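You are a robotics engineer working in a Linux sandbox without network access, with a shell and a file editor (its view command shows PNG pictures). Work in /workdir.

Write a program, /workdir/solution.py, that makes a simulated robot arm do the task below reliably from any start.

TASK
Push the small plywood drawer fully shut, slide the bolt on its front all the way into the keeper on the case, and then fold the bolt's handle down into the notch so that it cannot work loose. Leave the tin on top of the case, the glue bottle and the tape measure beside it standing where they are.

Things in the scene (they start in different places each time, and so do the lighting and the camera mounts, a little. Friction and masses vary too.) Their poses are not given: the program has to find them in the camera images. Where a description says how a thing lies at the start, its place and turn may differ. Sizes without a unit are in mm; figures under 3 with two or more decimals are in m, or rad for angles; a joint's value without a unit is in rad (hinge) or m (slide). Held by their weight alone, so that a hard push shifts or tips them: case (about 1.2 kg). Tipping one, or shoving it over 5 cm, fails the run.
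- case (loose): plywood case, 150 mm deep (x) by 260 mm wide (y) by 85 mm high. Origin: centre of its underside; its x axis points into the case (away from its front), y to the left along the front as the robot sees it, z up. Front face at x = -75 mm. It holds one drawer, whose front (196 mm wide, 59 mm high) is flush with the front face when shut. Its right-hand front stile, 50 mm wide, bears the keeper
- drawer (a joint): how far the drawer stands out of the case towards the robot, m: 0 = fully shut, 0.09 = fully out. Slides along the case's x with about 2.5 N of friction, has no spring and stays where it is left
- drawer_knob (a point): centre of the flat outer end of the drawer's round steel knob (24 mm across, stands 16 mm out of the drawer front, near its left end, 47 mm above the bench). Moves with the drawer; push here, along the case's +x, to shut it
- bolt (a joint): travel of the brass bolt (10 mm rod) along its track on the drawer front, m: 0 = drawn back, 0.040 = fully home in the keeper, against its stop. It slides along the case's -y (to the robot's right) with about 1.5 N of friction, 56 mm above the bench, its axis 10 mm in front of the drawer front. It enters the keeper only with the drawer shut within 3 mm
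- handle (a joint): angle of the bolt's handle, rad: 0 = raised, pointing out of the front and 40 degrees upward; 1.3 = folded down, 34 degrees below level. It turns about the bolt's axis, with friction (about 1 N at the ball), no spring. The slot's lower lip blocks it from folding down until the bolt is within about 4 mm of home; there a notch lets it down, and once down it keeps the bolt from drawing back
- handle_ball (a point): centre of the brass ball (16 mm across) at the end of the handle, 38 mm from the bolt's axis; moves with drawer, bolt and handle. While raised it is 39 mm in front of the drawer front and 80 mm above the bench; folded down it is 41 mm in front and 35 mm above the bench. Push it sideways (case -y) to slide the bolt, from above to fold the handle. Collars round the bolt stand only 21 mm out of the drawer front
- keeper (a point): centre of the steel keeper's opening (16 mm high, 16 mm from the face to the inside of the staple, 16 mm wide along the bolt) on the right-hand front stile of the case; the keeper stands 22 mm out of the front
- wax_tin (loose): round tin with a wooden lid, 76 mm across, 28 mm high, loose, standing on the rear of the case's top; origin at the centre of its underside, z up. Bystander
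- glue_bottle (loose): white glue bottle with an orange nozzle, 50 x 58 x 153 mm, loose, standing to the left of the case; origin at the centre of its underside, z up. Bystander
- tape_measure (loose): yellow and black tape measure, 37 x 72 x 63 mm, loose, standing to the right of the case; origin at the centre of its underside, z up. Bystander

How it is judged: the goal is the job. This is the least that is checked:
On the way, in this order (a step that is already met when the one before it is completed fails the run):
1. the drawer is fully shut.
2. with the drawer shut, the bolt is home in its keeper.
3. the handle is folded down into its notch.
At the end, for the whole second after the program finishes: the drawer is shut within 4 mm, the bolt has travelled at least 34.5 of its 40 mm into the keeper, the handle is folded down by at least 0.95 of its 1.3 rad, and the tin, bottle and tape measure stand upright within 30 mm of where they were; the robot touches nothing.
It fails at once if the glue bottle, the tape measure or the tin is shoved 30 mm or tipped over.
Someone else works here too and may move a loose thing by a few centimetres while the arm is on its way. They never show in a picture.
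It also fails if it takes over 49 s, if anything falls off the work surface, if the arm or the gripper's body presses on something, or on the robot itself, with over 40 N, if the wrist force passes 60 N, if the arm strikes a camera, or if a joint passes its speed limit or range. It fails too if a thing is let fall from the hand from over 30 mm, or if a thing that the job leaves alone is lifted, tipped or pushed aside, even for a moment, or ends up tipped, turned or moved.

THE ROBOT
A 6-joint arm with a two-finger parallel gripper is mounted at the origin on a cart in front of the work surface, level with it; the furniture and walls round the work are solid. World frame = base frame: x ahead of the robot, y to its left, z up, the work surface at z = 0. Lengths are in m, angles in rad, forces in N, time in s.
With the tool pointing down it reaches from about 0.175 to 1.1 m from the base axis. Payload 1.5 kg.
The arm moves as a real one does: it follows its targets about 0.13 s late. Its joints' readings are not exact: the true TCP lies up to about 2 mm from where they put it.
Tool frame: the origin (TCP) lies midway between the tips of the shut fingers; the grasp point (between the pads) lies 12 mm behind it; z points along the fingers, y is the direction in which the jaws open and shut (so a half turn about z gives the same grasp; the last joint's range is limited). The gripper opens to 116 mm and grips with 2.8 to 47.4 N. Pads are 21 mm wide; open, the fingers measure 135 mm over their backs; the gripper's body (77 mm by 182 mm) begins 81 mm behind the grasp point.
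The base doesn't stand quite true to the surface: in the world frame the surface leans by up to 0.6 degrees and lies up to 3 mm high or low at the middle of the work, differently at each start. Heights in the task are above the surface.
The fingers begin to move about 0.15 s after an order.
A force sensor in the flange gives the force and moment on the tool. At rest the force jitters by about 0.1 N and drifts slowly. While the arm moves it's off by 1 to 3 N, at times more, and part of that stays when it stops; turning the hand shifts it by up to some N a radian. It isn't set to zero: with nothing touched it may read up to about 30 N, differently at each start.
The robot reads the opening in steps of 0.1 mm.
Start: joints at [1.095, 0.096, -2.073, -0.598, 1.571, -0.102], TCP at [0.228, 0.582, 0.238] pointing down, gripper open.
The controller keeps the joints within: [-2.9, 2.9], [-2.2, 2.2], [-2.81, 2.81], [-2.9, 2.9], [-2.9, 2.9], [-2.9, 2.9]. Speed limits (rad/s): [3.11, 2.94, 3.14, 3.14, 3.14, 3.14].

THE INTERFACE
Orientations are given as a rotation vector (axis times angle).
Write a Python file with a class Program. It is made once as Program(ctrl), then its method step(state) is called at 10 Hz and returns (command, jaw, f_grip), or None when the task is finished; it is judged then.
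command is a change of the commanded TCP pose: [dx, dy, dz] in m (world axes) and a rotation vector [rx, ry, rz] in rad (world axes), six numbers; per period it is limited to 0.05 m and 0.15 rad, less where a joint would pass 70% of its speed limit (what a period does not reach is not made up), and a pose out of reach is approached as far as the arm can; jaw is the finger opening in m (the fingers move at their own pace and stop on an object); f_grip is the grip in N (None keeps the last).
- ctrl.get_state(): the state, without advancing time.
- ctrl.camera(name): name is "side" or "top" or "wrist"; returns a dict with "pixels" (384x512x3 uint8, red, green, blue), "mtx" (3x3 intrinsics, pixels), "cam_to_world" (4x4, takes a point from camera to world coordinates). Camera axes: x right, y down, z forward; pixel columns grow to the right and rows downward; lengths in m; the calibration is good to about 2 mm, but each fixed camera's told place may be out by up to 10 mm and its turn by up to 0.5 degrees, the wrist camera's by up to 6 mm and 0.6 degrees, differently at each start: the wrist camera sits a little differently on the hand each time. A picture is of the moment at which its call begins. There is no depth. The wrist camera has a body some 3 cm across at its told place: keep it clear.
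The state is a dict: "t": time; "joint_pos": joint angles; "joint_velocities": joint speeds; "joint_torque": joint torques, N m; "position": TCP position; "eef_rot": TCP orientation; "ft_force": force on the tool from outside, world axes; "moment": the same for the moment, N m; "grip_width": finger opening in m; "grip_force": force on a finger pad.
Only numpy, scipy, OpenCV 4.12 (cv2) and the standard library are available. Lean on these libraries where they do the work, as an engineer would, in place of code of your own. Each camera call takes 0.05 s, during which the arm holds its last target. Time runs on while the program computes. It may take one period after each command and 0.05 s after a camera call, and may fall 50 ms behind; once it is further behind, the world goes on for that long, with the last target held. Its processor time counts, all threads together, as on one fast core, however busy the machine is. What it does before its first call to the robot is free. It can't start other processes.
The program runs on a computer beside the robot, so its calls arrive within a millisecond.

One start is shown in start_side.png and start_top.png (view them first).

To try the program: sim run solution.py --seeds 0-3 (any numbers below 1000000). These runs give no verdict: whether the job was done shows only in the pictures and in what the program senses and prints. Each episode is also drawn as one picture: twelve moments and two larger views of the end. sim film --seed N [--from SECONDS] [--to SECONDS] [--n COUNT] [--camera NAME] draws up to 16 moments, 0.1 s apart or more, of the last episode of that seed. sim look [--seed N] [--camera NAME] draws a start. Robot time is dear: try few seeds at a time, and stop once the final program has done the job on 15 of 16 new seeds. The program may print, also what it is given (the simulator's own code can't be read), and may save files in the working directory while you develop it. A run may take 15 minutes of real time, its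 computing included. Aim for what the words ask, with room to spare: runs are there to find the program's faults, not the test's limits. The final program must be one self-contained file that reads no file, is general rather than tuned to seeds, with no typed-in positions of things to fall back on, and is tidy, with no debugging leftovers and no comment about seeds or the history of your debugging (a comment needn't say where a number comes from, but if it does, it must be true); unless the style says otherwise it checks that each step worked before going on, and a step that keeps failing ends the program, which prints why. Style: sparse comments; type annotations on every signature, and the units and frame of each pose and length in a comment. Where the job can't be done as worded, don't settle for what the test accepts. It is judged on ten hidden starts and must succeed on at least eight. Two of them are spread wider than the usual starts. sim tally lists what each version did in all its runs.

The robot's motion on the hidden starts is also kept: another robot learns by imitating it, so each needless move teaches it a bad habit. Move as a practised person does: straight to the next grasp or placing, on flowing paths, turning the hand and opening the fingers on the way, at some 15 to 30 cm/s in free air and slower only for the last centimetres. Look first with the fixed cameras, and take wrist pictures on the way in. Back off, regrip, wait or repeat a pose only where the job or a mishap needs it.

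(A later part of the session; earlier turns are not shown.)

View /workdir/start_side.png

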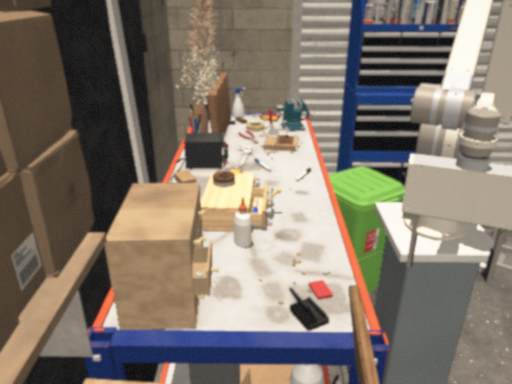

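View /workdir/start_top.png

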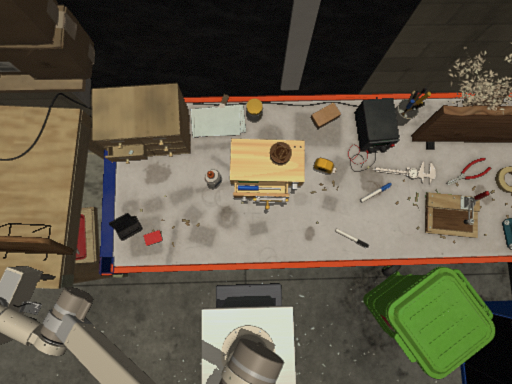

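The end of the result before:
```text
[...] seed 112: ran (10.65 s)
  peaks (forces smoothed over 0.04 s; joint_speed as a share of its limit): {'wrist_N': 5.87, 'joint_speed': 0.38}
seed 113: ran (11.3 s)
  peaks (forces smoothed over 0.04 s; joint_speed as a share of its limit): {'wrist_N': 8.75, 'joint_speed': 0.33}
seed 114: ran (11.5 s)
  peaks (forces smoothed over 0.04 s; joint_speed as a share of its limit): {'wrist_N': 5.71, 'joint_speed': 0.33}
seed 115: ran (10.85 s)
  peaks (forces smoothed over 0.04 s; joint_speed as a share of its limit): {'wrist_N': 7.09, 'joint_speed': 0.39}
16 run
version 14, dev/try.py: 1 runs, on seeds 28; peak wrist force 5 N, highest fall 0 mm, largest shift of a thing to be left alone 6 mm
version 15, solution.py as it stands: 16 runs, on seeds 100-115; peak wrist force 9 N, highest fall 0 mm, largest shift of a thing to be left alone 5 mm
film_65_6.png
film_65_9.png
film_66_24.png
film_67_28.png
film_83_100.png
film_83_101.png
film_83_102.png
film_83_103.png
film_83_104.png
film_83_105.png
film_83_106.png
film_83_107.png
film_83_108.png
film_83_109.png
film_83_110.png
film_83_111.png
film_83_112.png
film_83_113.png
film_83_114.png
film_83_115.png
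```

```bash
cd /workdir && python3 -c "
import cv2,numpy as np
for k,(a,b) in enumerate([(100,108),(108,116)]):
    ims=[]
    for s in range(a,b):
        im=cv2.imread(f'pics/film_83_{s}.png')[675:1125].copy()
        im=cv2.resize(im,(960,360),interpolation=cv2.INTER_AREA)
        cv2.putText(im,str(s),(5,60),0,1,(0,0,255),2); ims.append(im)
    cv2.imwrite(f'dev/final{k}.png',np.vstack([np.hstack(ims[i:i+2]) for i in range(0,8,2)]))
"; sim tally | tail -30; cat solution.py
```

View /workdir/dev/final0.png

View /workdir/dev/final1.png

```text
versions 1-3: 11 runs
version 4, dev/try.py: 1 runs, on seeds 1; peak wrist force 5 N, highest fall 0 mm, largest shift of a thing to be left alone 1 mm
version 5, dev/try.py: 8 runs, on seeds 2-9; peak wrist force 9 N, highest fall 0 mm, largest shift of a thing to be left alone 9 mm
version 6, dev/try.py: 8 runs, on seeds 2-9; peak wrist force 6 N, highest fall 0 mm, largest shift of a thing to be left alone 4 mm
version 7, dev/try.py: 8 runs, on seeds 9-16; peak wrist force 17 N, highest fall 0 mm, largest shift of a thing to be left alone 6 mm
version 8, dev/try.py: 8 runs, on seeds 11-18; peak wrist force 8 N, highest fall 0 mm, largest shift of a thing to be left alone 26 mm
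version 9, dev/try.py: 8 runs, on seeds 5-6,15,19-23; peak wrist force 9 N, highest fall 0 mm, largest shift of a thing to be left alone 7 mm
version 10, dev/try.py: 4 runs, on seeds 24-27; peak wrist force 8 N, highest fall 0 mm, largest shift of a thing to be left alone 4 mm
version 11, dev/try.py: 1 runs, on seeds 28; peak wrist force 5 N, highest fall 0 mm, largest shift of a thing to be left alone 13 mm
version 12, dev/try.py: 8 runs, on seeds 5-6,9,12,15,20,24,28; peak wrist force 7 N, highest fall 0 mm, largest shift of a thing to be left alone 5 mm
version 13, dev/try.py: 1 runs, on seeds 24; peak wrist force 6 N, highest fall 0 mm, largest shift of a thing to be left alone 4 mm
version 14, dev/try.py: 1 runs, on seeds 28; peak wrist force 5 N, highest fall 0 mm, largest shift of a thing to be left alone 6 mm
version 15, solution.py as it stands: 16 runs, on seeds 100-115; peak wrist force 9 N, highest fall 0 mm, largest shift of a thing to be left alone 5 mm
"""Shut the drawer by its knob, then slide the bolt home by its ball and fold the handle down.

The case slides under little more force than its drawer needs, so the end stops are found by
sight, not by touch. Lengths are in m, angles in rad, forces in N. Frames: world (robot base),
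tool (TCP) and case (centre of its underside; x into the case, y to the left, z up).
"""
from __future__ import annotations

import itertools
from contextlib import suppress
from dataclasses import dataclass, replace
from typing import Any, Callable, Generator

import cv2
import numpy as np
from scipy.interpolate import BPoly, CubicSpline
from scipy.linalg import null_space
from scipy.optimize import brentq, least_squares
from scipy.spatial.transform import Rotation

cv2.setNumThreads(1)

Array = np.ndarray
Curve = Callable[[Array], Array]  # shares 0..1 to points in m, world
Command = tuple[Array, float, float]
Steps = Generator[Command, None, None]
X, Y, Z = np.eye(3)

# The case and its fittings: m, case frame, with the drawer shut and the bolt drawn back.
HALF_DEPTH, HALF_WIDTH, TOP = 0.0745, 0.129, 0.085  # the top's outline as it shows in pictures
KNOB = np.array([-0.091, 0.077, 0.047])
HINGE = np.array([-0.085, 0.0025, 0.056])  # where the handle meets the bolt's axis
HANDLE_LENGTH, BALL_RADIUS = 0.038, 0.008
DRAWER_TRAVEL, BOLT_TRAVEL = 0.090, 0.040
RAISED, FOLD = np.radians(40), 1.3  # rad: the raised handle's elevation, and its travel

# What counts as done, allowing for the camera's error.
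SHUT, LATCHED = 0.0013, 0.0018  # m of drawer: under the push, and hanging on the bolt
HOME, DOWN = 0.038, 1.1  # m of bolt, rad of handle
AJAR = 0.003  # m of drawer at which the bolt misses its keeper
MOST_SHIFT = 0.016  # m that a sticking bolt may drag the case

# The hand: m, tool frame.
PAD_HALF_WIDTH, PAD_END = 0.0105, -0.0022  # the pads stop short of the tips
FINGERTIP = PAD_HALF_WIDTH * X  # the leading edge, which pushes the knob
PINCH = -0.010 * Z  # where the ball is held
OPEN, LOOSE = 0.034, 0.020  # m of jaw: to come down round the ball, and to steer it unheld
GRIP = 2.8  # N: the lightest, so that the ball can turn between the pads
WIPE = np.array([0.004, 0, -0.0035])  # m, case axes: the pad's travel over the ball in the slide
PITCH = np.radians(20)  # the hand leans back, so that its camera sees the drawer's front
ROLL = np.radians(15)  # at the knob it also leans right, which keeps its body off the bottle

# The arm: m.
SHOULDER_HEIGHT, SHOULDER_OFFSET, WRIST_LINK, TOOL_LENGTH = 0.287, 0.0639, 0.1685, 0.2413
LEAST_SPAN = 0.185  # shoulder to wrist, with the elbow just short of its limit

PERIOD = 0.1  # s
SPEED_UP, SLOW_DOWN = 0.6, 0.22  # m/s^2
MOST_TURN = 0.13  # rad per period
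TRIES = 3


class Failure(Exception):
    """A step of the job could not be done."""


@dataclass(frozen=True)
class Case:
    origin: Array  # m, world
    yaw: float  # rad, about world z
    drawer: float = 0.0  # m, out of the case
    bolt: float = 0.0  # m, towards the keeper
    handle: float = 0.0  # rad, down from raised

    @property
    def turn(self) -> Rotation:
        return Rotation.from_rotvec(self.yaw * Z)

    def to_world(self, points: Array) -> Array:
        """Points in m, case frame, to world."""
        return points @ self.turn.as_matrix().T + self.origin

    def from_world(self, points: Array) -> Array:
        """Points in m, world, to case frame."""
        return (points - self.origin) @ self.turn.as_matrix()

    def ball(self) -> Array:
        """The ball's centre in m, case frame."""
        elevation = RAISED - self.handle
        arm = HANDLE_LENGTH * (np.sin(elevation) * Z - np.cos(elevation) * X)
        return HINGE + arm - self.drawer * X - self.bolt * Y

    def with_ball_at(self, ball: Array) -> Case:
        """The case with drawer and bolt set so that the ball is at `ball` (m, world)."""
        offset = self.ball() - self.from_world(ball)
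        return replace(self, drawer=self.drawer + offset[0], bolt=self.bolt + offset[1])


class View:
    """A picture with its camera's pose; `shift` (m, world) corrects the told place."""

    def __init__(self, shot: dict[str, Array], shift: Array | float = 0.0) -> None:
        red, green, blue = cv2.split(cv2.GaussianBlur(shot["pixels"].astype(np.float32), (0, 0), 0.7))
        self.value = cv2.max(cv2.max(red, green), blue)
        self.yellow = np.maximum(cv2.min(red, green) - blue, 0) / (self.value + 20)
        self.light = cv2.log(self.value + 20)
        self.mtx = shot["mtx"]
        self.axes = shot["cam_to_world"][:3, :3]
        self.place = shot["cam_to_world"][:3, 3] + shift  # m, world

    def project(self, points: Array) -> Array:
        """Pixels of points given in m, world."""
        rays = (points - self.place) @ self.axes @ self.mtx.T
        return rays[..., :2] / np.maximum(rays[..., 2:], 1e-3)

    def rays(self, pixels: Array) -> Array:
        """Unit lines of sight, world axes."""
        return unit(np.column_stack([pixels, np.ones(len(pixels))]) @ np.linalg.inv(self.mtx).T @ self.axes.T)

    def on_level(self, point: Array, height: float) -> Array:
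        """Where the line of sight through `point` (m, world) meets world z = `height` m."""
        ray = point - self.place
        return self.place + ray * (height - self.place[2]) / ray[2]


def unit(vectors: Array) -> Array:
    return vectors / np.linalg.norm(vectors, axis=-1, keepdims=True)


def sample(image: Array, pixels: Array, outside: float = np.nan) -> Array:
    return cv2.remap(image, pixels.astype(np.float32), None, cv2.INTER_LINEAR, borderValue=outside)


def find_drops(image: Array, pixels: Array, normals: Array, reach: int, least: float,
               share: float = 1.0) -> tuple[Array, Array]:
    """Along each normal, within `reach` pixels, the first drop of `image` that is at least `share`
    as steep as the steepest: its pixel, and whether it is steeper than `least`."""
    steps = np.arange(-reach - 2, reach + 3)
    profile = sample(image, pixels[:, None] + steps[:, None] * normals[:, None])
    fall = np.nan_to_num(profile[:, :-2] - profile[:, 2:])
    inner = fall[:, 1:-1]
    peaks = inner * ((inner >= fall[:, :-2]) & (inner >= fall[:, 2:]) & (inner > least))
    best = (peaks >= share * peaks.max(1, keepdims=True)).argmax(1) + 1
    before, peak, after = (fall[np.arange(len(best)), best + k] for k in (-1, 0, 1))
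    offset = steps[best + 1] + np.clip(0.5 * (after - before) / (2 * peak - before - after + 1e-9), -1, 1)
    return pixels + offset[:, None] * normals, peaks.any(1) & np.isfinite(profile[:, reach + 2])


def find_edge(view: View, image: Array, points: Array, outward: Array, reach: int, least: float,
              share: float = 1.0) -> tuple[Array, Array, Array]:
    """Pixels, normals and hits of a straight edge expected along `points` (m, world)."""
    pixels = view.project(points)
    along = pixels[-1] - pixels[0]
    normal = np.array([along[1], -along[0]]) / np.linalg.norm(along)
    normal *= np.sign(normal @ (view.project(points + 0.001 * outward) - pixels).mean(0))
    normals = np.tile(normal, (len(points), 1))
    found, hit = find_drops(image, pixels, normals, reach, least, share)
    return found, normals, hit


def mount_error(view: View, state: dict[str, Any]) -> Array | None:
    """The wrist camera's true place less its told one (m, tool frame), from the open pads' outline."""
    tool = Rotation.from_rotvec(state["eef_rot"])
    edges = []  # ends in m, tool frame, and the direction away from the pad
    for y in (-state["grip_width"] / 2, state["grip_width"] / 2):
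        edges.append(([-0.008, y, PAD_END], [0.008, y, PAD_END], Z))
        edges.append(([-PAD_HALF_WIDTH, y, -0.006], [-PAD_HALF_WIDTH, y, -0.045], -X))
    lines = [state["position"] + tool.apply(np.linspace(a, b, 14)) for a, b, _ in edges]
    points, error, dark = np.vstack(lines), np.zeros(3), -view.light
    for reach in (16, 6, 3):
        seen = [find_edge(view, dark, line - tool.apply(error), tool.apply(edge[2]), reach, 0.12)
                for line, edge in zip(lines, edges)]
        found, normals, hit = map(np.concatenate, zip(*seen))

        def misfit(e: Array) -> Array:
            across = ((view.project(points - tool.apply(e)) - found) * normals).sum(1)
            return np.append(across * hit, e / 0.005)

        fit = least_squares(misfit, error, loss="soft_l1", f_scale=0.5, x_scale=0.001, max_nfev=12)
        error = fit.x
    agree = hit & (np.abs(fit.fun[:-3]) < 1.0)
    return error if agree.reshape(len(edges), -1).mean(1).min() > 0.6 else None


def search_case(view: View) -> Case | None:
    """Match the case's top, a pale wooden rectangle, over the bench in a view from above."""
    cell = 0.005  # m
    wood = np.clip((view.yellow - 0.12) / 0.08, 0, 1) * (view.value > 0.5 * np.percentile(view.value, 90))
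    template = np.zeros((39, 61), np.float32)  # rows along case x; bare bench behind and beside it
    template[4:] = -1 / 800
    template[4:35, 4:57] = 1 / (31 * 53)
    grid = np.dstack([*np.mgrid[-65:66, -85:86] * cell, np.zeros((131, 171))])  # m, about `middle`
    middle = view.on_level(view.place + view.axes[:, 2], TOP)
    best, case = 0.55, None
    for yaw in np.radians(np.arange(-60, 61, 5)):
        points = Case(middle, yaw).to_world(grid)
        score = cv2.filter2D(sample(wood, view.project(points), 0), -1, template)
        _, peak, _, (col, row) = cv2.minMaxLoc(score)
        if peak > best:
            best, case = peak, Case(points[row, col] - TOP * Z, yaw)
    return case


def fit_case(view: View, case: Case, reaches: tuple[int, ...] = (12, 4)) -> Case | None:
    """Refine the case's pose on the edges of its top, searching `reaches` pixels in turn."""
    camera = case.from_world(view.place)
    x, y = HALF_DEPTH - 0.004, HALF_WIDTH - 0.004  # m, case frame: short of the corners
    edges = [([-HALF_DEPTH, -y, TOP], [-HALF_DEPTH, y, TOP], -X, view.light, 0.05, 0.3),
             ([HALF_DEPTH, -y, TOP], [HALF_DEPTH, y, TOP], X, view.yellow, 0.06, 1.0)]
    for side in (-1, 1):
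        z = TOP if side * camera[1] < HALF_WIDTH else 0.0  # the edge that is seen against the bench
        edges.append(([-x, side * HALF_WIDTH, z], [x, side * HALF_WIDTH, z], side * Y, view.yellow, 0.06, 1.0))
    lines = [np.linspace(edge[0], edge[1], 30) for edge in edges]
    points = np.vstack(lines)
    pose = np.append(case.origin, case.yaw)
    ball = case.ball()
    prior = np.append(case.to_world(ball), case.yaw)  # where no edge says otherwise, the ball stays put
    spread = np.array([0.02, 0.02, 0.001, 0.1])  # m, m, m, rad
    for reach in reaches:
        guess = Case(pose[:3], pose[3])
        seen = [find_edge(view, image, guess.to_world(line), guess.turn.apply(outward), reach, least, share)
                for line, (_, _, outward, image, least, share) in zip(lines, edges)]
        found, normals, hit = map(np.concatenate, zip(*seen))
        hit &= np.repeat(hit.reshape(4, -1).sum(1) >= 5, 30)

        def misfit(p: Array) -> Array:
            trial = Case(p[:3], p[3])
            across = ((view.project(trial.to_world(points)) - found) * normals).sum(1)
            return np.append(across * hit, (np.append(trial.to_world(ball), p[3]) - prior) / spread)

        fit = least_squares(misfit, pose, loss="soft_l1", x_scale=[0.001, 0.001, 0.001, 0.01], max_nfev=8)
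        pose = fit.x
    front, back, _, _ = (hit & (np.abs(fit.fun[:-4]) < 1.5)).reshape(4, -1).sum(1)
    return replace(case, origin=pose[:3], yaw=pose[3]) if max(front, back) >= 10 else None


def find_ball(view: View, candidates: Array) -> Array | None:
    """The ball's centre (m, world; range from its size) if it shows near one of `candidates` (m, world)."""
    sight = candidates.mean(0) - view.place
    angles = np.linspace(0, 2 * np.pi, 24, endpoint=False)
    rim = BALL_RADIUS * np.column_stack([np.cos(angles), np.sin(angles)]) @ null_space(sight[None]).T
    pixel = np.linalg.norm(sight) / view.mtx[0, 0] / BALL_RADIUS  # in ball radii
    inner, outer = (sample(view.yellow, view.project(candidates[:, None] + size * rim))
                    for size in (0.65 - 0.5 * pixel, 1.3 + pixel))
    score = np.nan_to_num(np.quantile(inner, 0.2, axis=1) - np.quantile(outer, 0.65, axis=1))
    if score.max() < 0.08:
        return None
    centre = guess = candidates[score.argmax()]
    if pixel > 0.2:  # too small for its rim to be fitted
        return centre
    for reach in (5, 2):
        pixels = view.project(centre + rim)
        found, hit = find_drops(view.yellow, pixels, unit(pixels - view.project(centre)), reach, 0.06)
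        if hit.sum() < 13:
            return None
        rays = view.rays(found[hit])

        def misfit(c: Array) -> Array:
            return np.linalg.norm(np.cross(c - view.place, rays), axis=1) - BALL_RADIUS

        fit = least_squares(misfit, centre, loss="cauchy", f_scale=0.0003, x_scale=0.001, gtol=None, max_nfev=10)
        centre = fit.x
    is_round = (np.abs(fit.fun) < 0.0006).sum() >= 13
    return centre if is_round and np.linalg.norm(centre - guess) < 0.15 * np.linalg.norm(sight) else None


def locate_ball(view: View, case: Case, span_x: float, span_y: float) -> Array | None:
    """The ball's centre (m, world) at its known height, within the spans (m, case frame) of its last place."""
< truncated lines 282-362 >
...ngle * Y)
        return arm_span(point - raised.apply(spot), raised) - LEAST_SPAN

    most = np.radians(45)
    if room(0.0) >= 0:
        return 0.0
    if room(most) < 0:
        raise Failure("the case stands too near the robot's base")
    return brentq(room, 0.0, most, xtol=1e-4)


class Program:
    def __init__(self, ctrl: Any) -> None:
        self.ctrl = ctrl
        self.state = ctrl.get_state()
        self.position = self.state["position"].copy()  # commanded TCP: m, world
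        self.turn = Rotation.from_rotvec(self.state["eef_rot"])  # commanded, tool to world
        self.speed = 0.0  # commanded: m/s along the path
        self.jaw = self.state["grip_width"]  # commanded: m
        self.mount: Array | None = None  # the wrist camera's error: m, tool frame
        self.case: Case | None = None
        self.misses = 0  # wrist pictures in a row, on the way in, that did not show the case
        self.steps = self.job()

    def step(self, state: dict[str, Any]) -> Command | None:
        self.state = state
        return next(self.steps, None)

    def job(self) -> Steps:
        try:
            self.find_case()
            yield from self.close_up()
            yield from self.latch()
        except Failure as failure:
            print(f"Stopped: {failure}.")
        if self.case is not None:
            with suppress(Failure):
                yield from self.withdraw()

    # Sensing

    def find_case(self) -> None:
        for _ in range(TRIES):
            self.case = survey(View(self.ctrl.camera("top")))
            if self.case is not None:
                return
        raise Failure("the top camera does not show the case and its ball")

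    def look(self, measure: Callable[[View, Case], Case | None]) -> bool:
        """Update the case from a wrist picture; says whether that worked."""
        shift = Rotation.from_rotvec(self.state["eef_rot"]).apply(self.mount)
        case = measure(View(self.ctrl.camera("wrist"), shift), self.case)
        self.case = case or self.case
        return case is not None

    def confirm(self, measure: Callable[[View, Case], Case | None], what: str) -> Steps:
        for _ in range(TRIES):
            if self.look(measure):
                return
            yield from self.hold(1)
        raise Failure(f"the wrist camera does not show the {what}")

    def commanded(self, spot: Array) -> Array:
        """Where `spot` (m, tool frame) has been sent: m, world."""
        return self.position + self.turn.apply(spot)

    def measured(self, spot: Array) -> Array:
        """Where `spot` (m, tool frame) is: m, world."""
        return self.state["position"] + Rotation.from_rotvec(self.state["eef_rot"]).apply(spot)

    def drawer_at_tip(self, case: Case) -> float:
        """The drawer's opening in m at which its knob touches the fingertip."""
        return KNOB[0] - case.from_world(self.measured(FINGERTIP))[0]

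    def inspect_push(self, view: View, case: Case) -> Case | None:
        """Measure the drawer while pushing it: by the fingertip if the hand hides the ball."""
        case = fit_case(view, case)
        if case is None:
            return None
        case = replace(case, drawer=self.drawer_at_tip(case))
        ball = locate_ball(view, case, 0.03, 0.015)
        return case if ball is None else case.with_ball_at(ball)

    # Moving

    def hold(self, periods: int) -> Steps:
        self.speed = 0.0
        for _ in range(periods):
            yield np.zeros(6), self.jaw, GRIP

    def glide(self, spot: Array, path: Callable[[Case], Curve], top: float, end: float = 0.0,
              turn: Callable[[Case, float], Rotation] | None = None,
              watch: Callable[[int, float], None] | None = None) -> Steps:
        """Lead `spot` (m, tool frame) along a path that follows the case, at up to `top` m/s and leaving
        it at `end` m/s. `turn` gives tool to world for a share of the way; by default the hand is square
        to the case. `watch` is given the count of periods and the length left in m."""
        shares = np.linspace(0, 1, 80)
        share, aim = 0.0, self.case
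        for count in itertools.count():
            gap = np.linalg.norm(self.case.to_world(self.case.ball()) - aim.to_world(self.case.ball()))
            catch_up = min(1.0, 0.008 / (gap + 1e-9))  # a case that has jumped is followed smoothly
            aim = replace(self.case, origin=aim.origin + catch_up * (self.case.origin - aim.origin),
                          yaw=aim.yaw + catch_up * (self.case.yaw - aim.yaw))
            curve = path(aim)
            lengths = np.append(0, np.linalg.norm(np.diff(curve(shares), axis=0), axis=1).cumsum())
            done = np.interp(share, shares, lengths)
            left = lengths[-1] - done
            # Hold back from a case that has jumped or is out of sight.
            clear = left - 2 * gap * (1 - catch_up) - (0.06 if self.misses > 1 else 0.0)
            slack = SLOW_DOWN * PERIOD / 2
            brake = np.sqrt(end ** 2 + slack ** 2 + 2 * SLOW_DOWN * clear) - slack if clear > 0 else 0.0
            self.speed = min(top, self.speed + min(SPEED_UP * PERIOD, top / 3), brake)
            done += self.speed * PERIOD
            last = done > lengths[-1] - max(0.0005, end * PERIOD)
            share = 1.0 if last and not end else np.interp(done, lengths, shares)
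            wanted = turn(aim, done / lengths[-1]) if turn else hand_turn(aim)
            wanted = blend(self.turn, wanted, MOST_TURN / max(MOST_TURN, (wanted * self.turn.inv()).magnitude()))
            new_turn = wanted * Rotation.from_rotvec(-excess_lean(curve(share), wanted, spot) * Y)
            position = curve(share) - new_turn.apply(spot)
            change = np.append(position - self.position, (new_turn * self.turn.inv()).as_rotvec())
            self.position, self.turn = position, new_turn
            yield change, self.jaw, GRIP
            if last:
                return
            if watch:
                watch(count, lengths[-1] - done)

    def shift(self, *offsets: Array, top: float) -> Steps:
        """Move the hand as it is along the curve with these control points (m, case axes, from where it is)."""
        start, start_turn = self.commanded(PINCH), self.turn

        def path(case: Case) -> Curve:
            return bezier(start, *(start + case.turn.apply(np.array(offsets))))

        def turn(case: Case, share: float) -> Rotation:
            return start_turn

        yield from self.glide(PINCH, path, top, turn=turn)

    # The job

    def reach_knob(self) -> Steps:
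        start, start_turn = self.commanded(FINGERTIP), self.turn
        # Over the bottle and in from the front: m, case axes, from the knob.
        run_in = np.array([[-0.04, 0.12, 0.19], [-0.05, 0, 0.09], [-0.055, 0, 0.004], [-0.015, 0, 0.002]])
        looked_again = False

        def path(case: Case) -> Curve:
            return bezier(start, *case.to_world(KNOB - case.drawer * X + run_in))

        def turn(case: Case, share: float) -> Rotation:
            pitch = PITCH - max(excess_lean(point, hand_turn(case, roll=ROLL / 2), FINGERTIP)
                                for point in path(case)(np.array([0.45, 0.6, 0.75])))
            leaning = hand_turn(case, pitch * ease(share, 0.0, 0.7), ROLL * ease(share, 0.6, 1.0))
            return blend(start_turn, leaning, ease(share, 0.0, 0.7))

        def watch(count: int, left: float) -> None:
            nonlocal looked_again
            if self.mount is None:
                self.mount = mount_error(View(self.ctrl.camera("wrist")), self.state)
                if self.mount is None and count > 10:
                    raise Failure("the wrist camera does not show the fingers")
                return
            self.jaw = 0.0
            if (left < 0.32 and not looked_again) or (self.misses == 3 and count % 2):
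                looked_again = True
                self.case = survey(View(self.ctrl.camera("top"))) or self.case
            elif left < 0.19 and count % 2 == 0:
                self.misses = 0 if self.look(track) else self.misses + 1
                if self.misses > 8:
                    raise Failure("the wrist camera does not show the case")

        yield from self.glide(FINGERTIP, path, top=0.30, end=0.08, turn=turn, watch=watch)
        self.misses = 0

    def shut_drawer(self) -> Steps:
        """The fingertip wipes down the knob as it pushes, which presses the case onto the bench."""
        goal = KNOB + [0.002, 0, -0.006]  # m, case frame

        def path(case: Case) -> Curve:
            end = case.to_world(goal)
            return bezier(start, start + (end - start) * [0.8, 0.8, 0.4], end)

        def turn(case: Case, share: float) -> Rotation:
            return blend(start_turn, hand_turn(case, roll=ROLL), ease(share, 0.0, 0.9))

        def watch(count: int, left: float) -> None:
            if count % 2 == 0 and left > 0.010:
                touching = self.drawer_at_tip(self.case) < self.case.drawer + 0.003
                self.look(self.inspect_push if touching else track)

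        for _ in range(TRIES):
            start, start_turn = self.commanded(FINGERTIP), self.turn
            yield from self.glide(FINGERTIP, path, top=0.08, turn=turn, watch=watch)
            yield from self.hold(2)
            yield from self.confirm(self.inspect_push, "drawer")
            if self.case.drawer < SHUT:
                return
            goal = self.case.from_world(self.commanded(FINGERTIP)) + [self.case.drawer + 0.001, 0, -0.001]
        raise Failure(f"the drawer stays {self.case.drawer * 1000:.1f} mm out")

    def reach_ball(self) -> Steps:
        start, start_turn = self.commanded(PINCH), self.turn
        # Over the ball and straight down round it: m, case axes, from the ball.
        over = np.array([[-0.015, 0.025, 0.065], [0, 0.003, 0.04], [0, 0.003, 0]]) - WIPE / 2
        seen = False

        def path(case: Case) -> Curve:
            return bezier(start, start + case.turn.apply([-0.04, 0, 0.015]), *case.to_world(case.ball() + over))

        def turn(case: Case, share: float) -> Rotation:
            return blend(start_turn, hand_turn(case), ease(share, 0.05, 0.8))

        def watch(count: int, left: float) -> None:
            nonlocal seen
            if count == 1:
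                self.jaw = OPEN
            if 0.008 < left < 0.09 and count % 2 == 0:
                seen |= self.look(track)

        yield from self.glide(PINCH, path, top=0.18, turn=turn, watch=watch)
        if not seen:
            yield from self.confirm(track, "ball")

    def close_up(self) -> Steps:
        """Shut the drawer, ending with the fingers either side of the ball."""
        for attempt in range(TRIES):
            if attempt:
                yield from self.withdraw()
            yield from self.reach_knob()
            yield from self.shut_drawer()
            yield from self.reach_ball()
            if self.case.drawer < AJAR:
                return
        raise Failure(f"the drawer is {self.case.drawer * 1000:.1f} mm out after the push")

    def slide_bolt(self) -> Steps:
        """The left pad pushes the ball, wiping in and down to keep the drawer shut and the case seated.
        The jaws close on the ball as it gets home."""
        before, wipe = self.case, WIPE

        def path(case: Case) -> Curve:
            return bezier(start, np.append(case.to_world(goal)[:2], start[2] + wipe[2]))

        def watch(count: int, left: float) -> None:
            if left < 0.004:
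                self.jaw = 0.0
            elif left < 0.025 and count % 2 == 0:
                self.look(fit_case)

        for attempt in range(TRIES):
            self.jaw = LOOSE
            if attempt:
                yield from self.hold(2)
            start = self.commanded(PINCH)
            goal = self.case.from_world(start) + wipe  # m, case frame
            goal[1] = HINGE[1] - BOLT_TRAVEL - 0.0005
            yield from self.glide(PINCH, path, top=0.065, watch=watch)
            self.jaw = 0.0
            yield from self.hold(2)
            self.case = replace(self.case, bolt=BOLT_TRAVEL)
            yield from self.confirm(inspect, "bolt")
            if self.case.bolt > HOME:
                return
            if np.linalg.norm(self.case.origin - before.origin) > MOST_SHIFT:
                break
            # A ball that has come outward means a handle on the lip or a drawer ajar; else the case gave way.
            wipe = WIPE * (X if self.case.drawer - before.drawer > 0.002 else Z)
        raise Failure(f"the bolt sticks at {self.case.bolt * 1000:.1f} mm")

    def seat(self) -> Steps:
        """With the handle down: check bolt and drawer, and push them on if the fold drew them back."""
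        self.case = replace(self.case, handle=FOLD)
        for attempt in itertools.count():
            yield from self.confirm(inspect, "bolt")
            drawer, bolt = self.case.drawer, self.case.bolt
            if bolt > HOME and drawer < LATCHED:
                return
            if attempt == TRIES:
                raise Failure(f"the bolt ends at {bolt * 1000:.1f} mm, the drawer at {drawer * 1000:.1f} mm")
            push = np.array([max(drawer, 0), min(bolt - BOLT_TRAVEL - 0.0005, 0), -0.0005])  # m, case axes
            yield from self.shift(push, top=0.04)
            yield from self.hold(2)

    def fold_handle(self) -> Steps:
        start, shares = self.commanded(PINCH), np.linspace(0, 1, 9)
        arc = np.array([replace(self.case, handle=angle).ball()
                        for angle in np.linspace(self.case.handle, FOLD + 0.02, len(shares))])  # m, case frame
        arc += np.outer(shares ** 3, [0.002, -0.001, 0])  # ends with drawer and bolt against their stops

        def path(case: Case) -> Curve:
            drift = case.turn.inv().apply(self.measured(PINCH) - start) * Y  # m, case axes: would move the bolt
            return CubicSpline(shares, start + case.turn.apply(arc - arc[0] - 0.5 * drift))

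        yield from self.glide(PINCH, path, top=0.04)
        yield from self.hold(1)
        yield from self.confirm(inspect_handle, "handle")

    def regrip(self) -> Steps:
        self.jaw = OPEN
        yield from self.hold(2)
        yield from self.shift(self.case.ball() - WIPE / 2 - self.case.from_world(self.commanded(PINCH)), top=0.08)

    def latch(self) -> Steps:
        for attempt in range(TRIES):
            if attempt:
                yield from self.regrip()
            yield from self.slide_bolt()
            yield from self.fold_handle()
            if self.case.handle > DOWN:
                yield from self.seat()
                return
        raise Failure(f"the handle stops at {self.case.handle:.2f} rad")

    def withdraw(self) -> Steps:
        self.misses = 0
        if self.state["grip_width"] > BALL_RADIUS:
            self.jaw = OPEN
            yield from self.hold(2)
        yield from self.shift(-0.03 * X + 0.015 * Z, -0.04 * X + 0.06 * Z, top=0.2)
```

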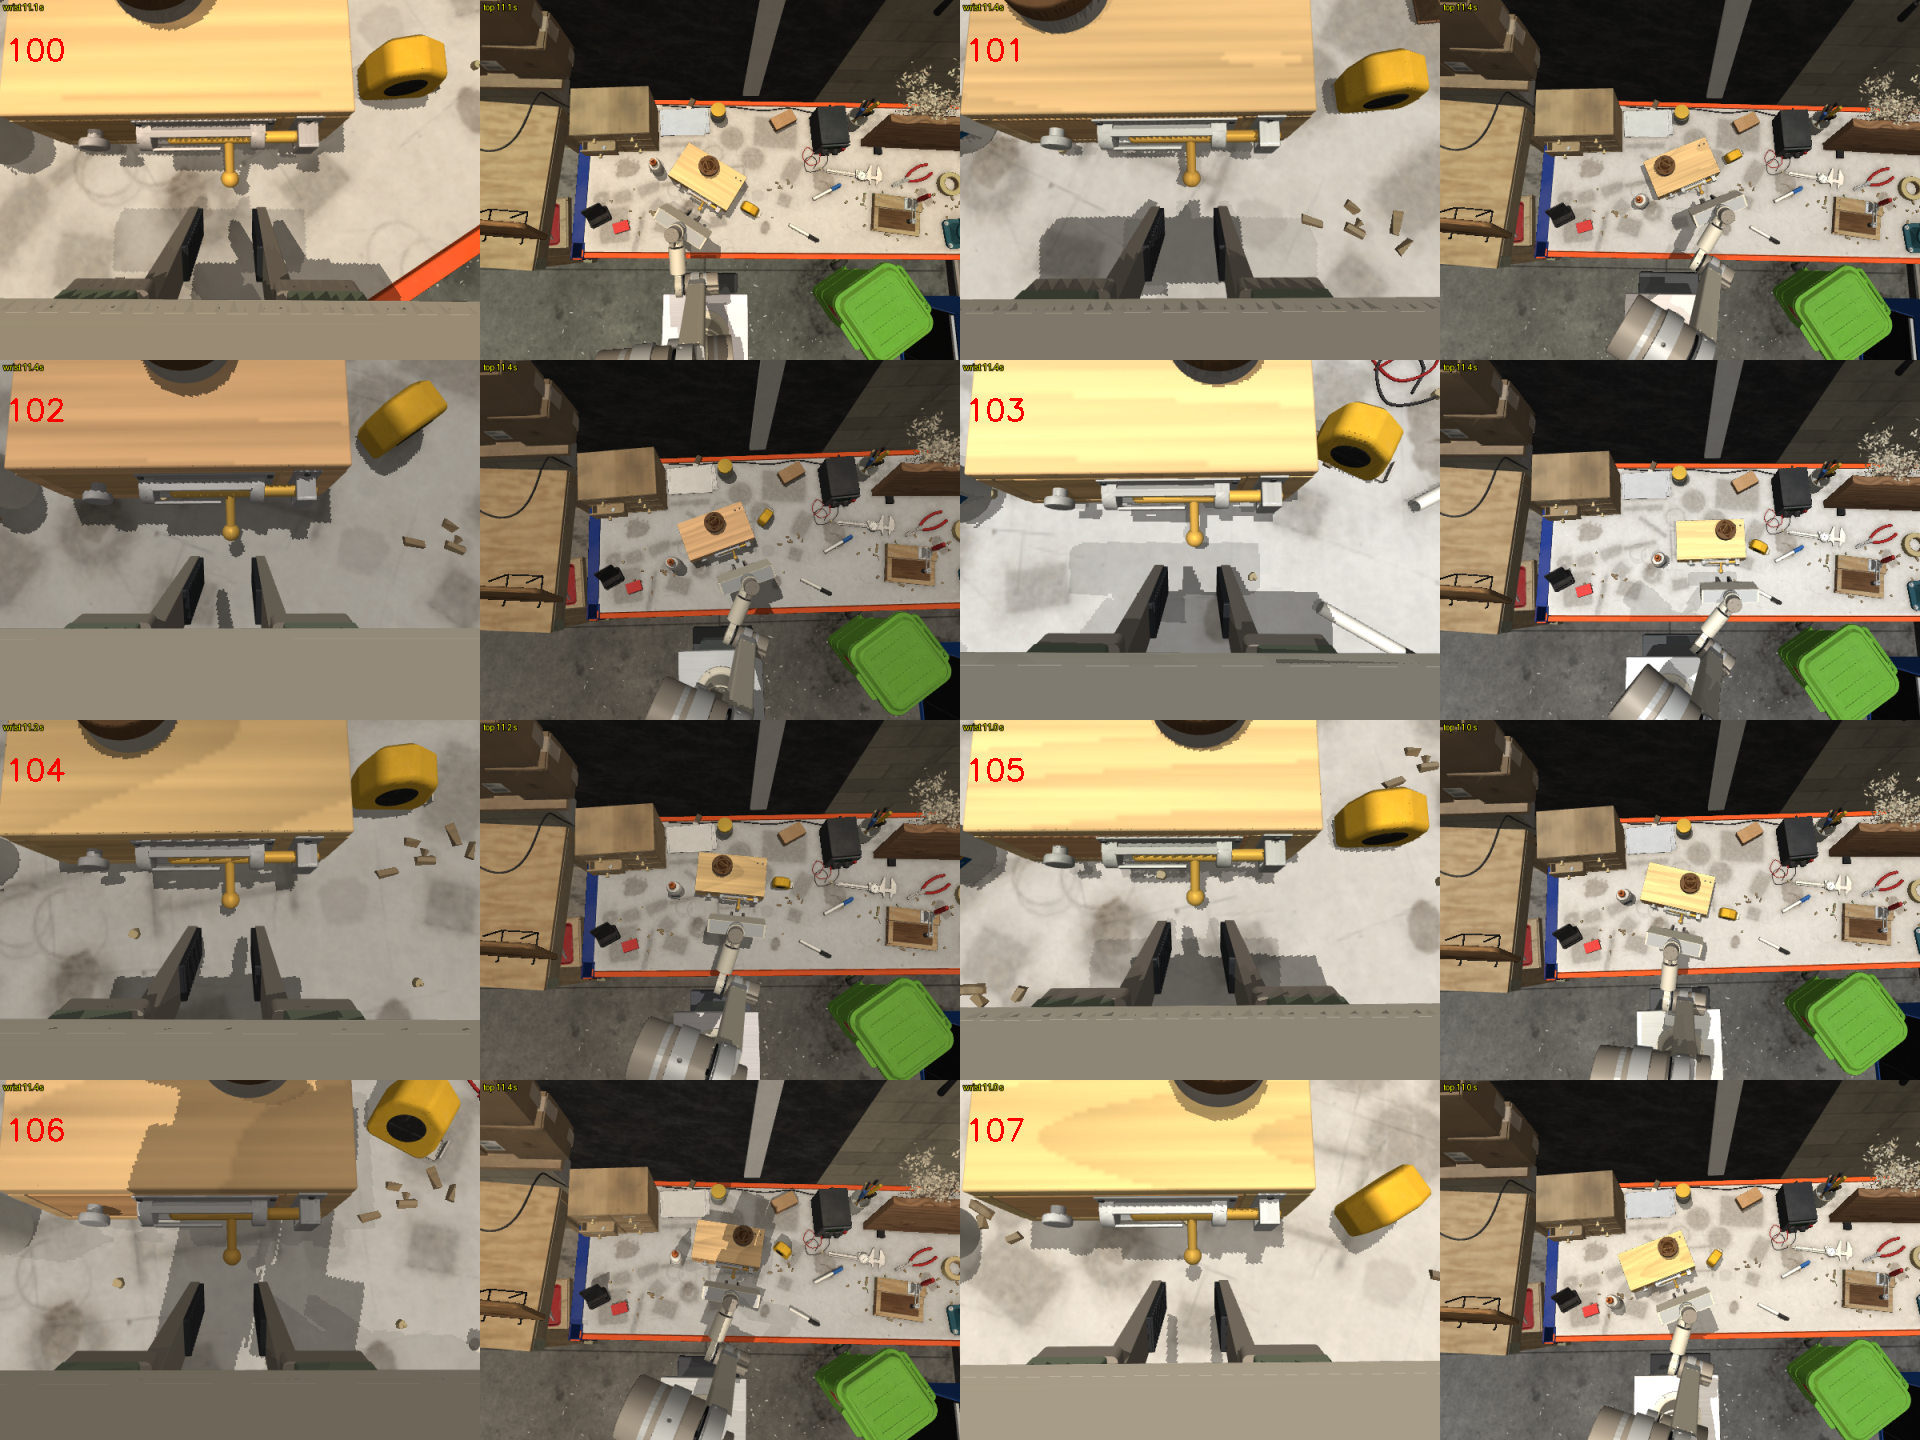

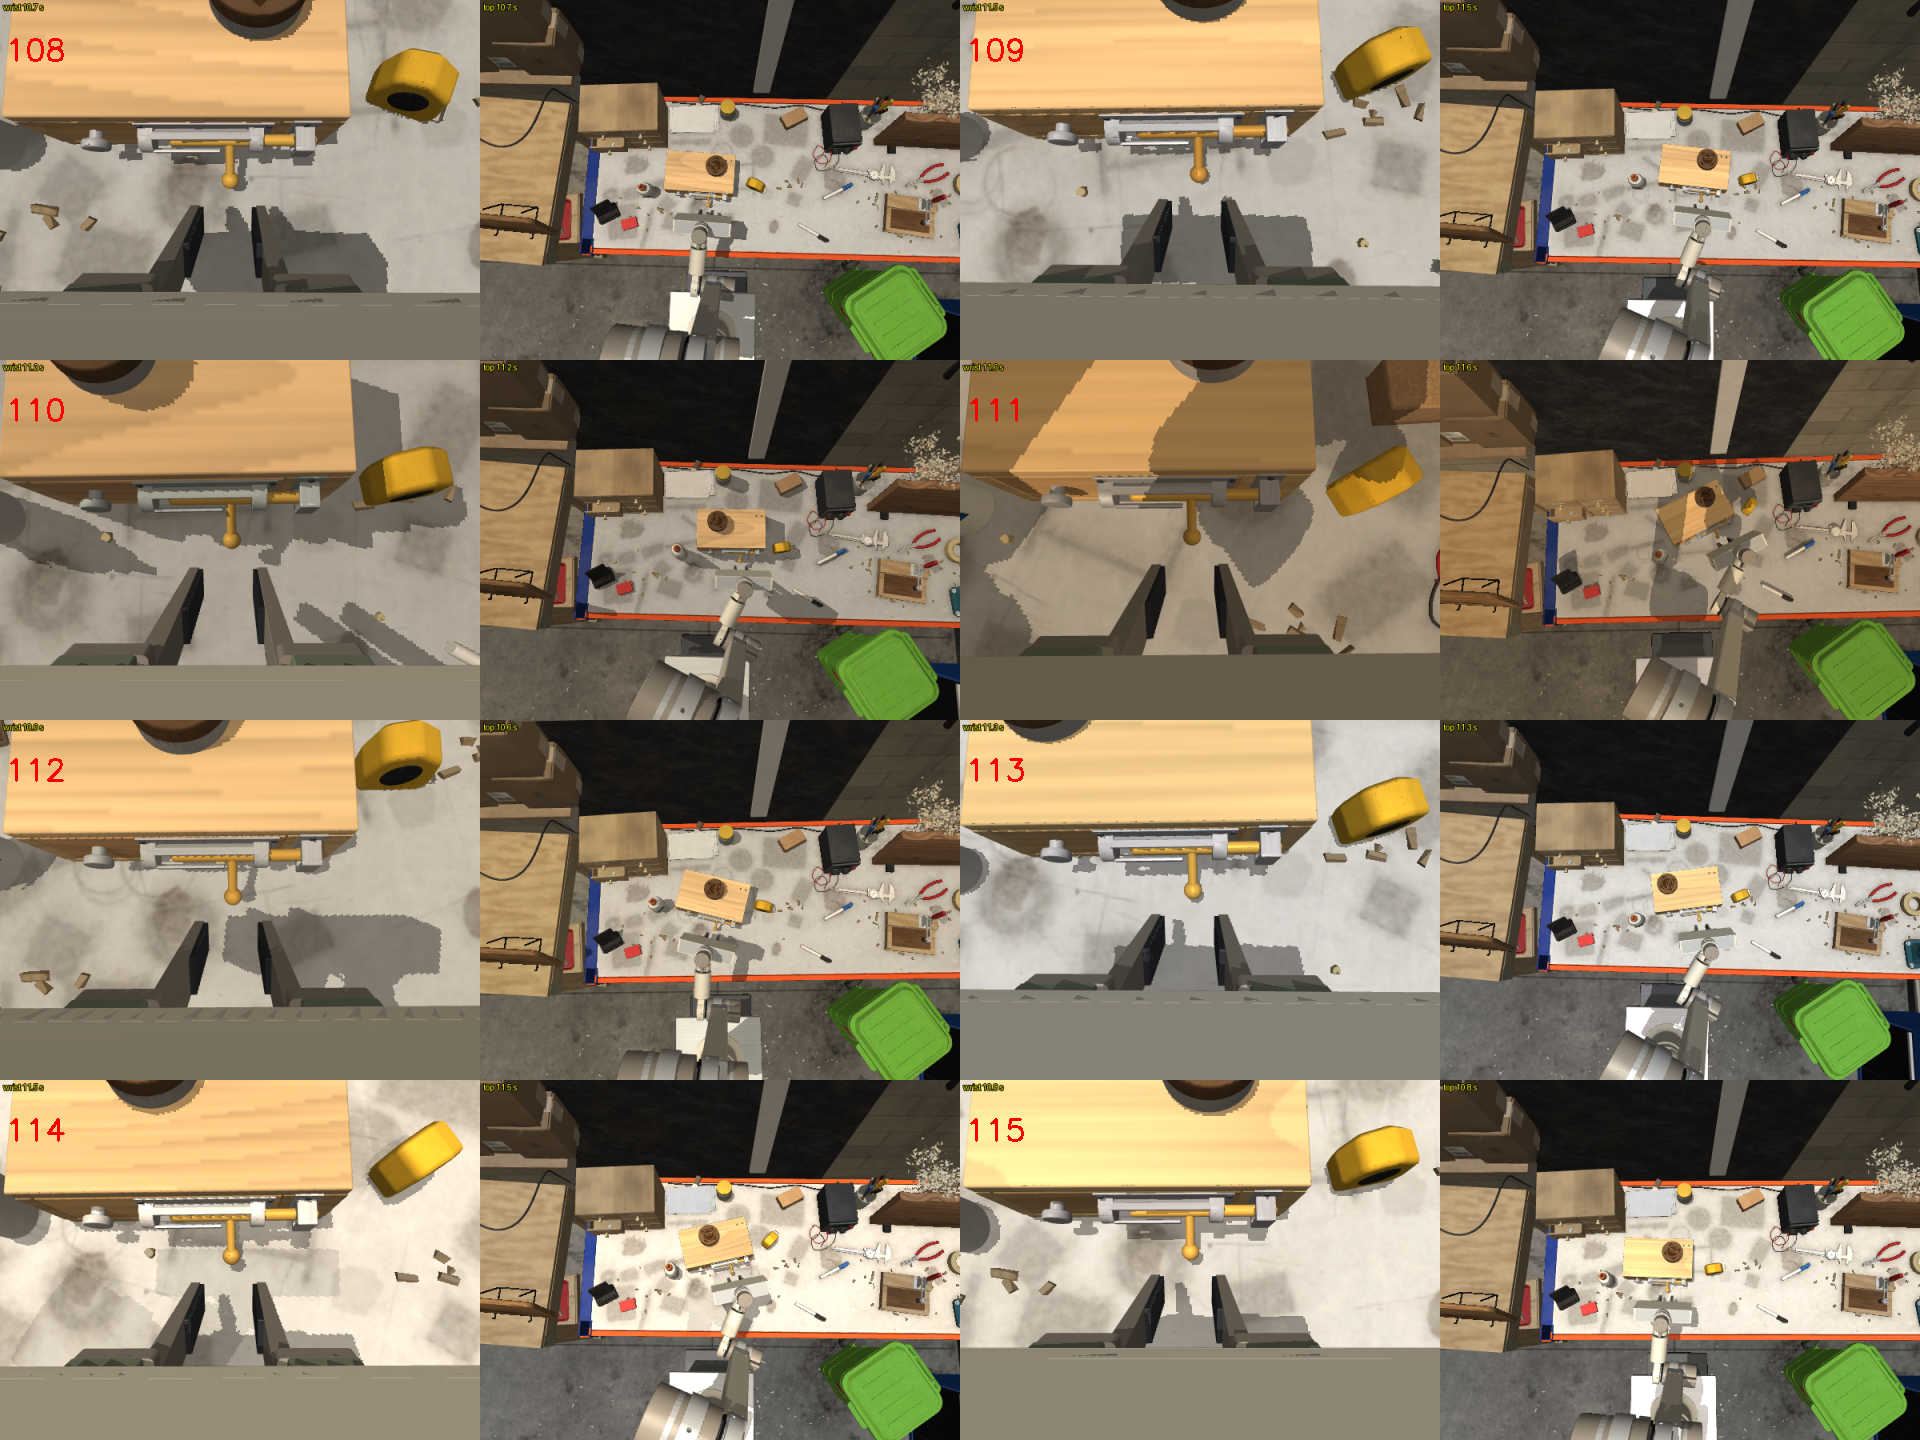

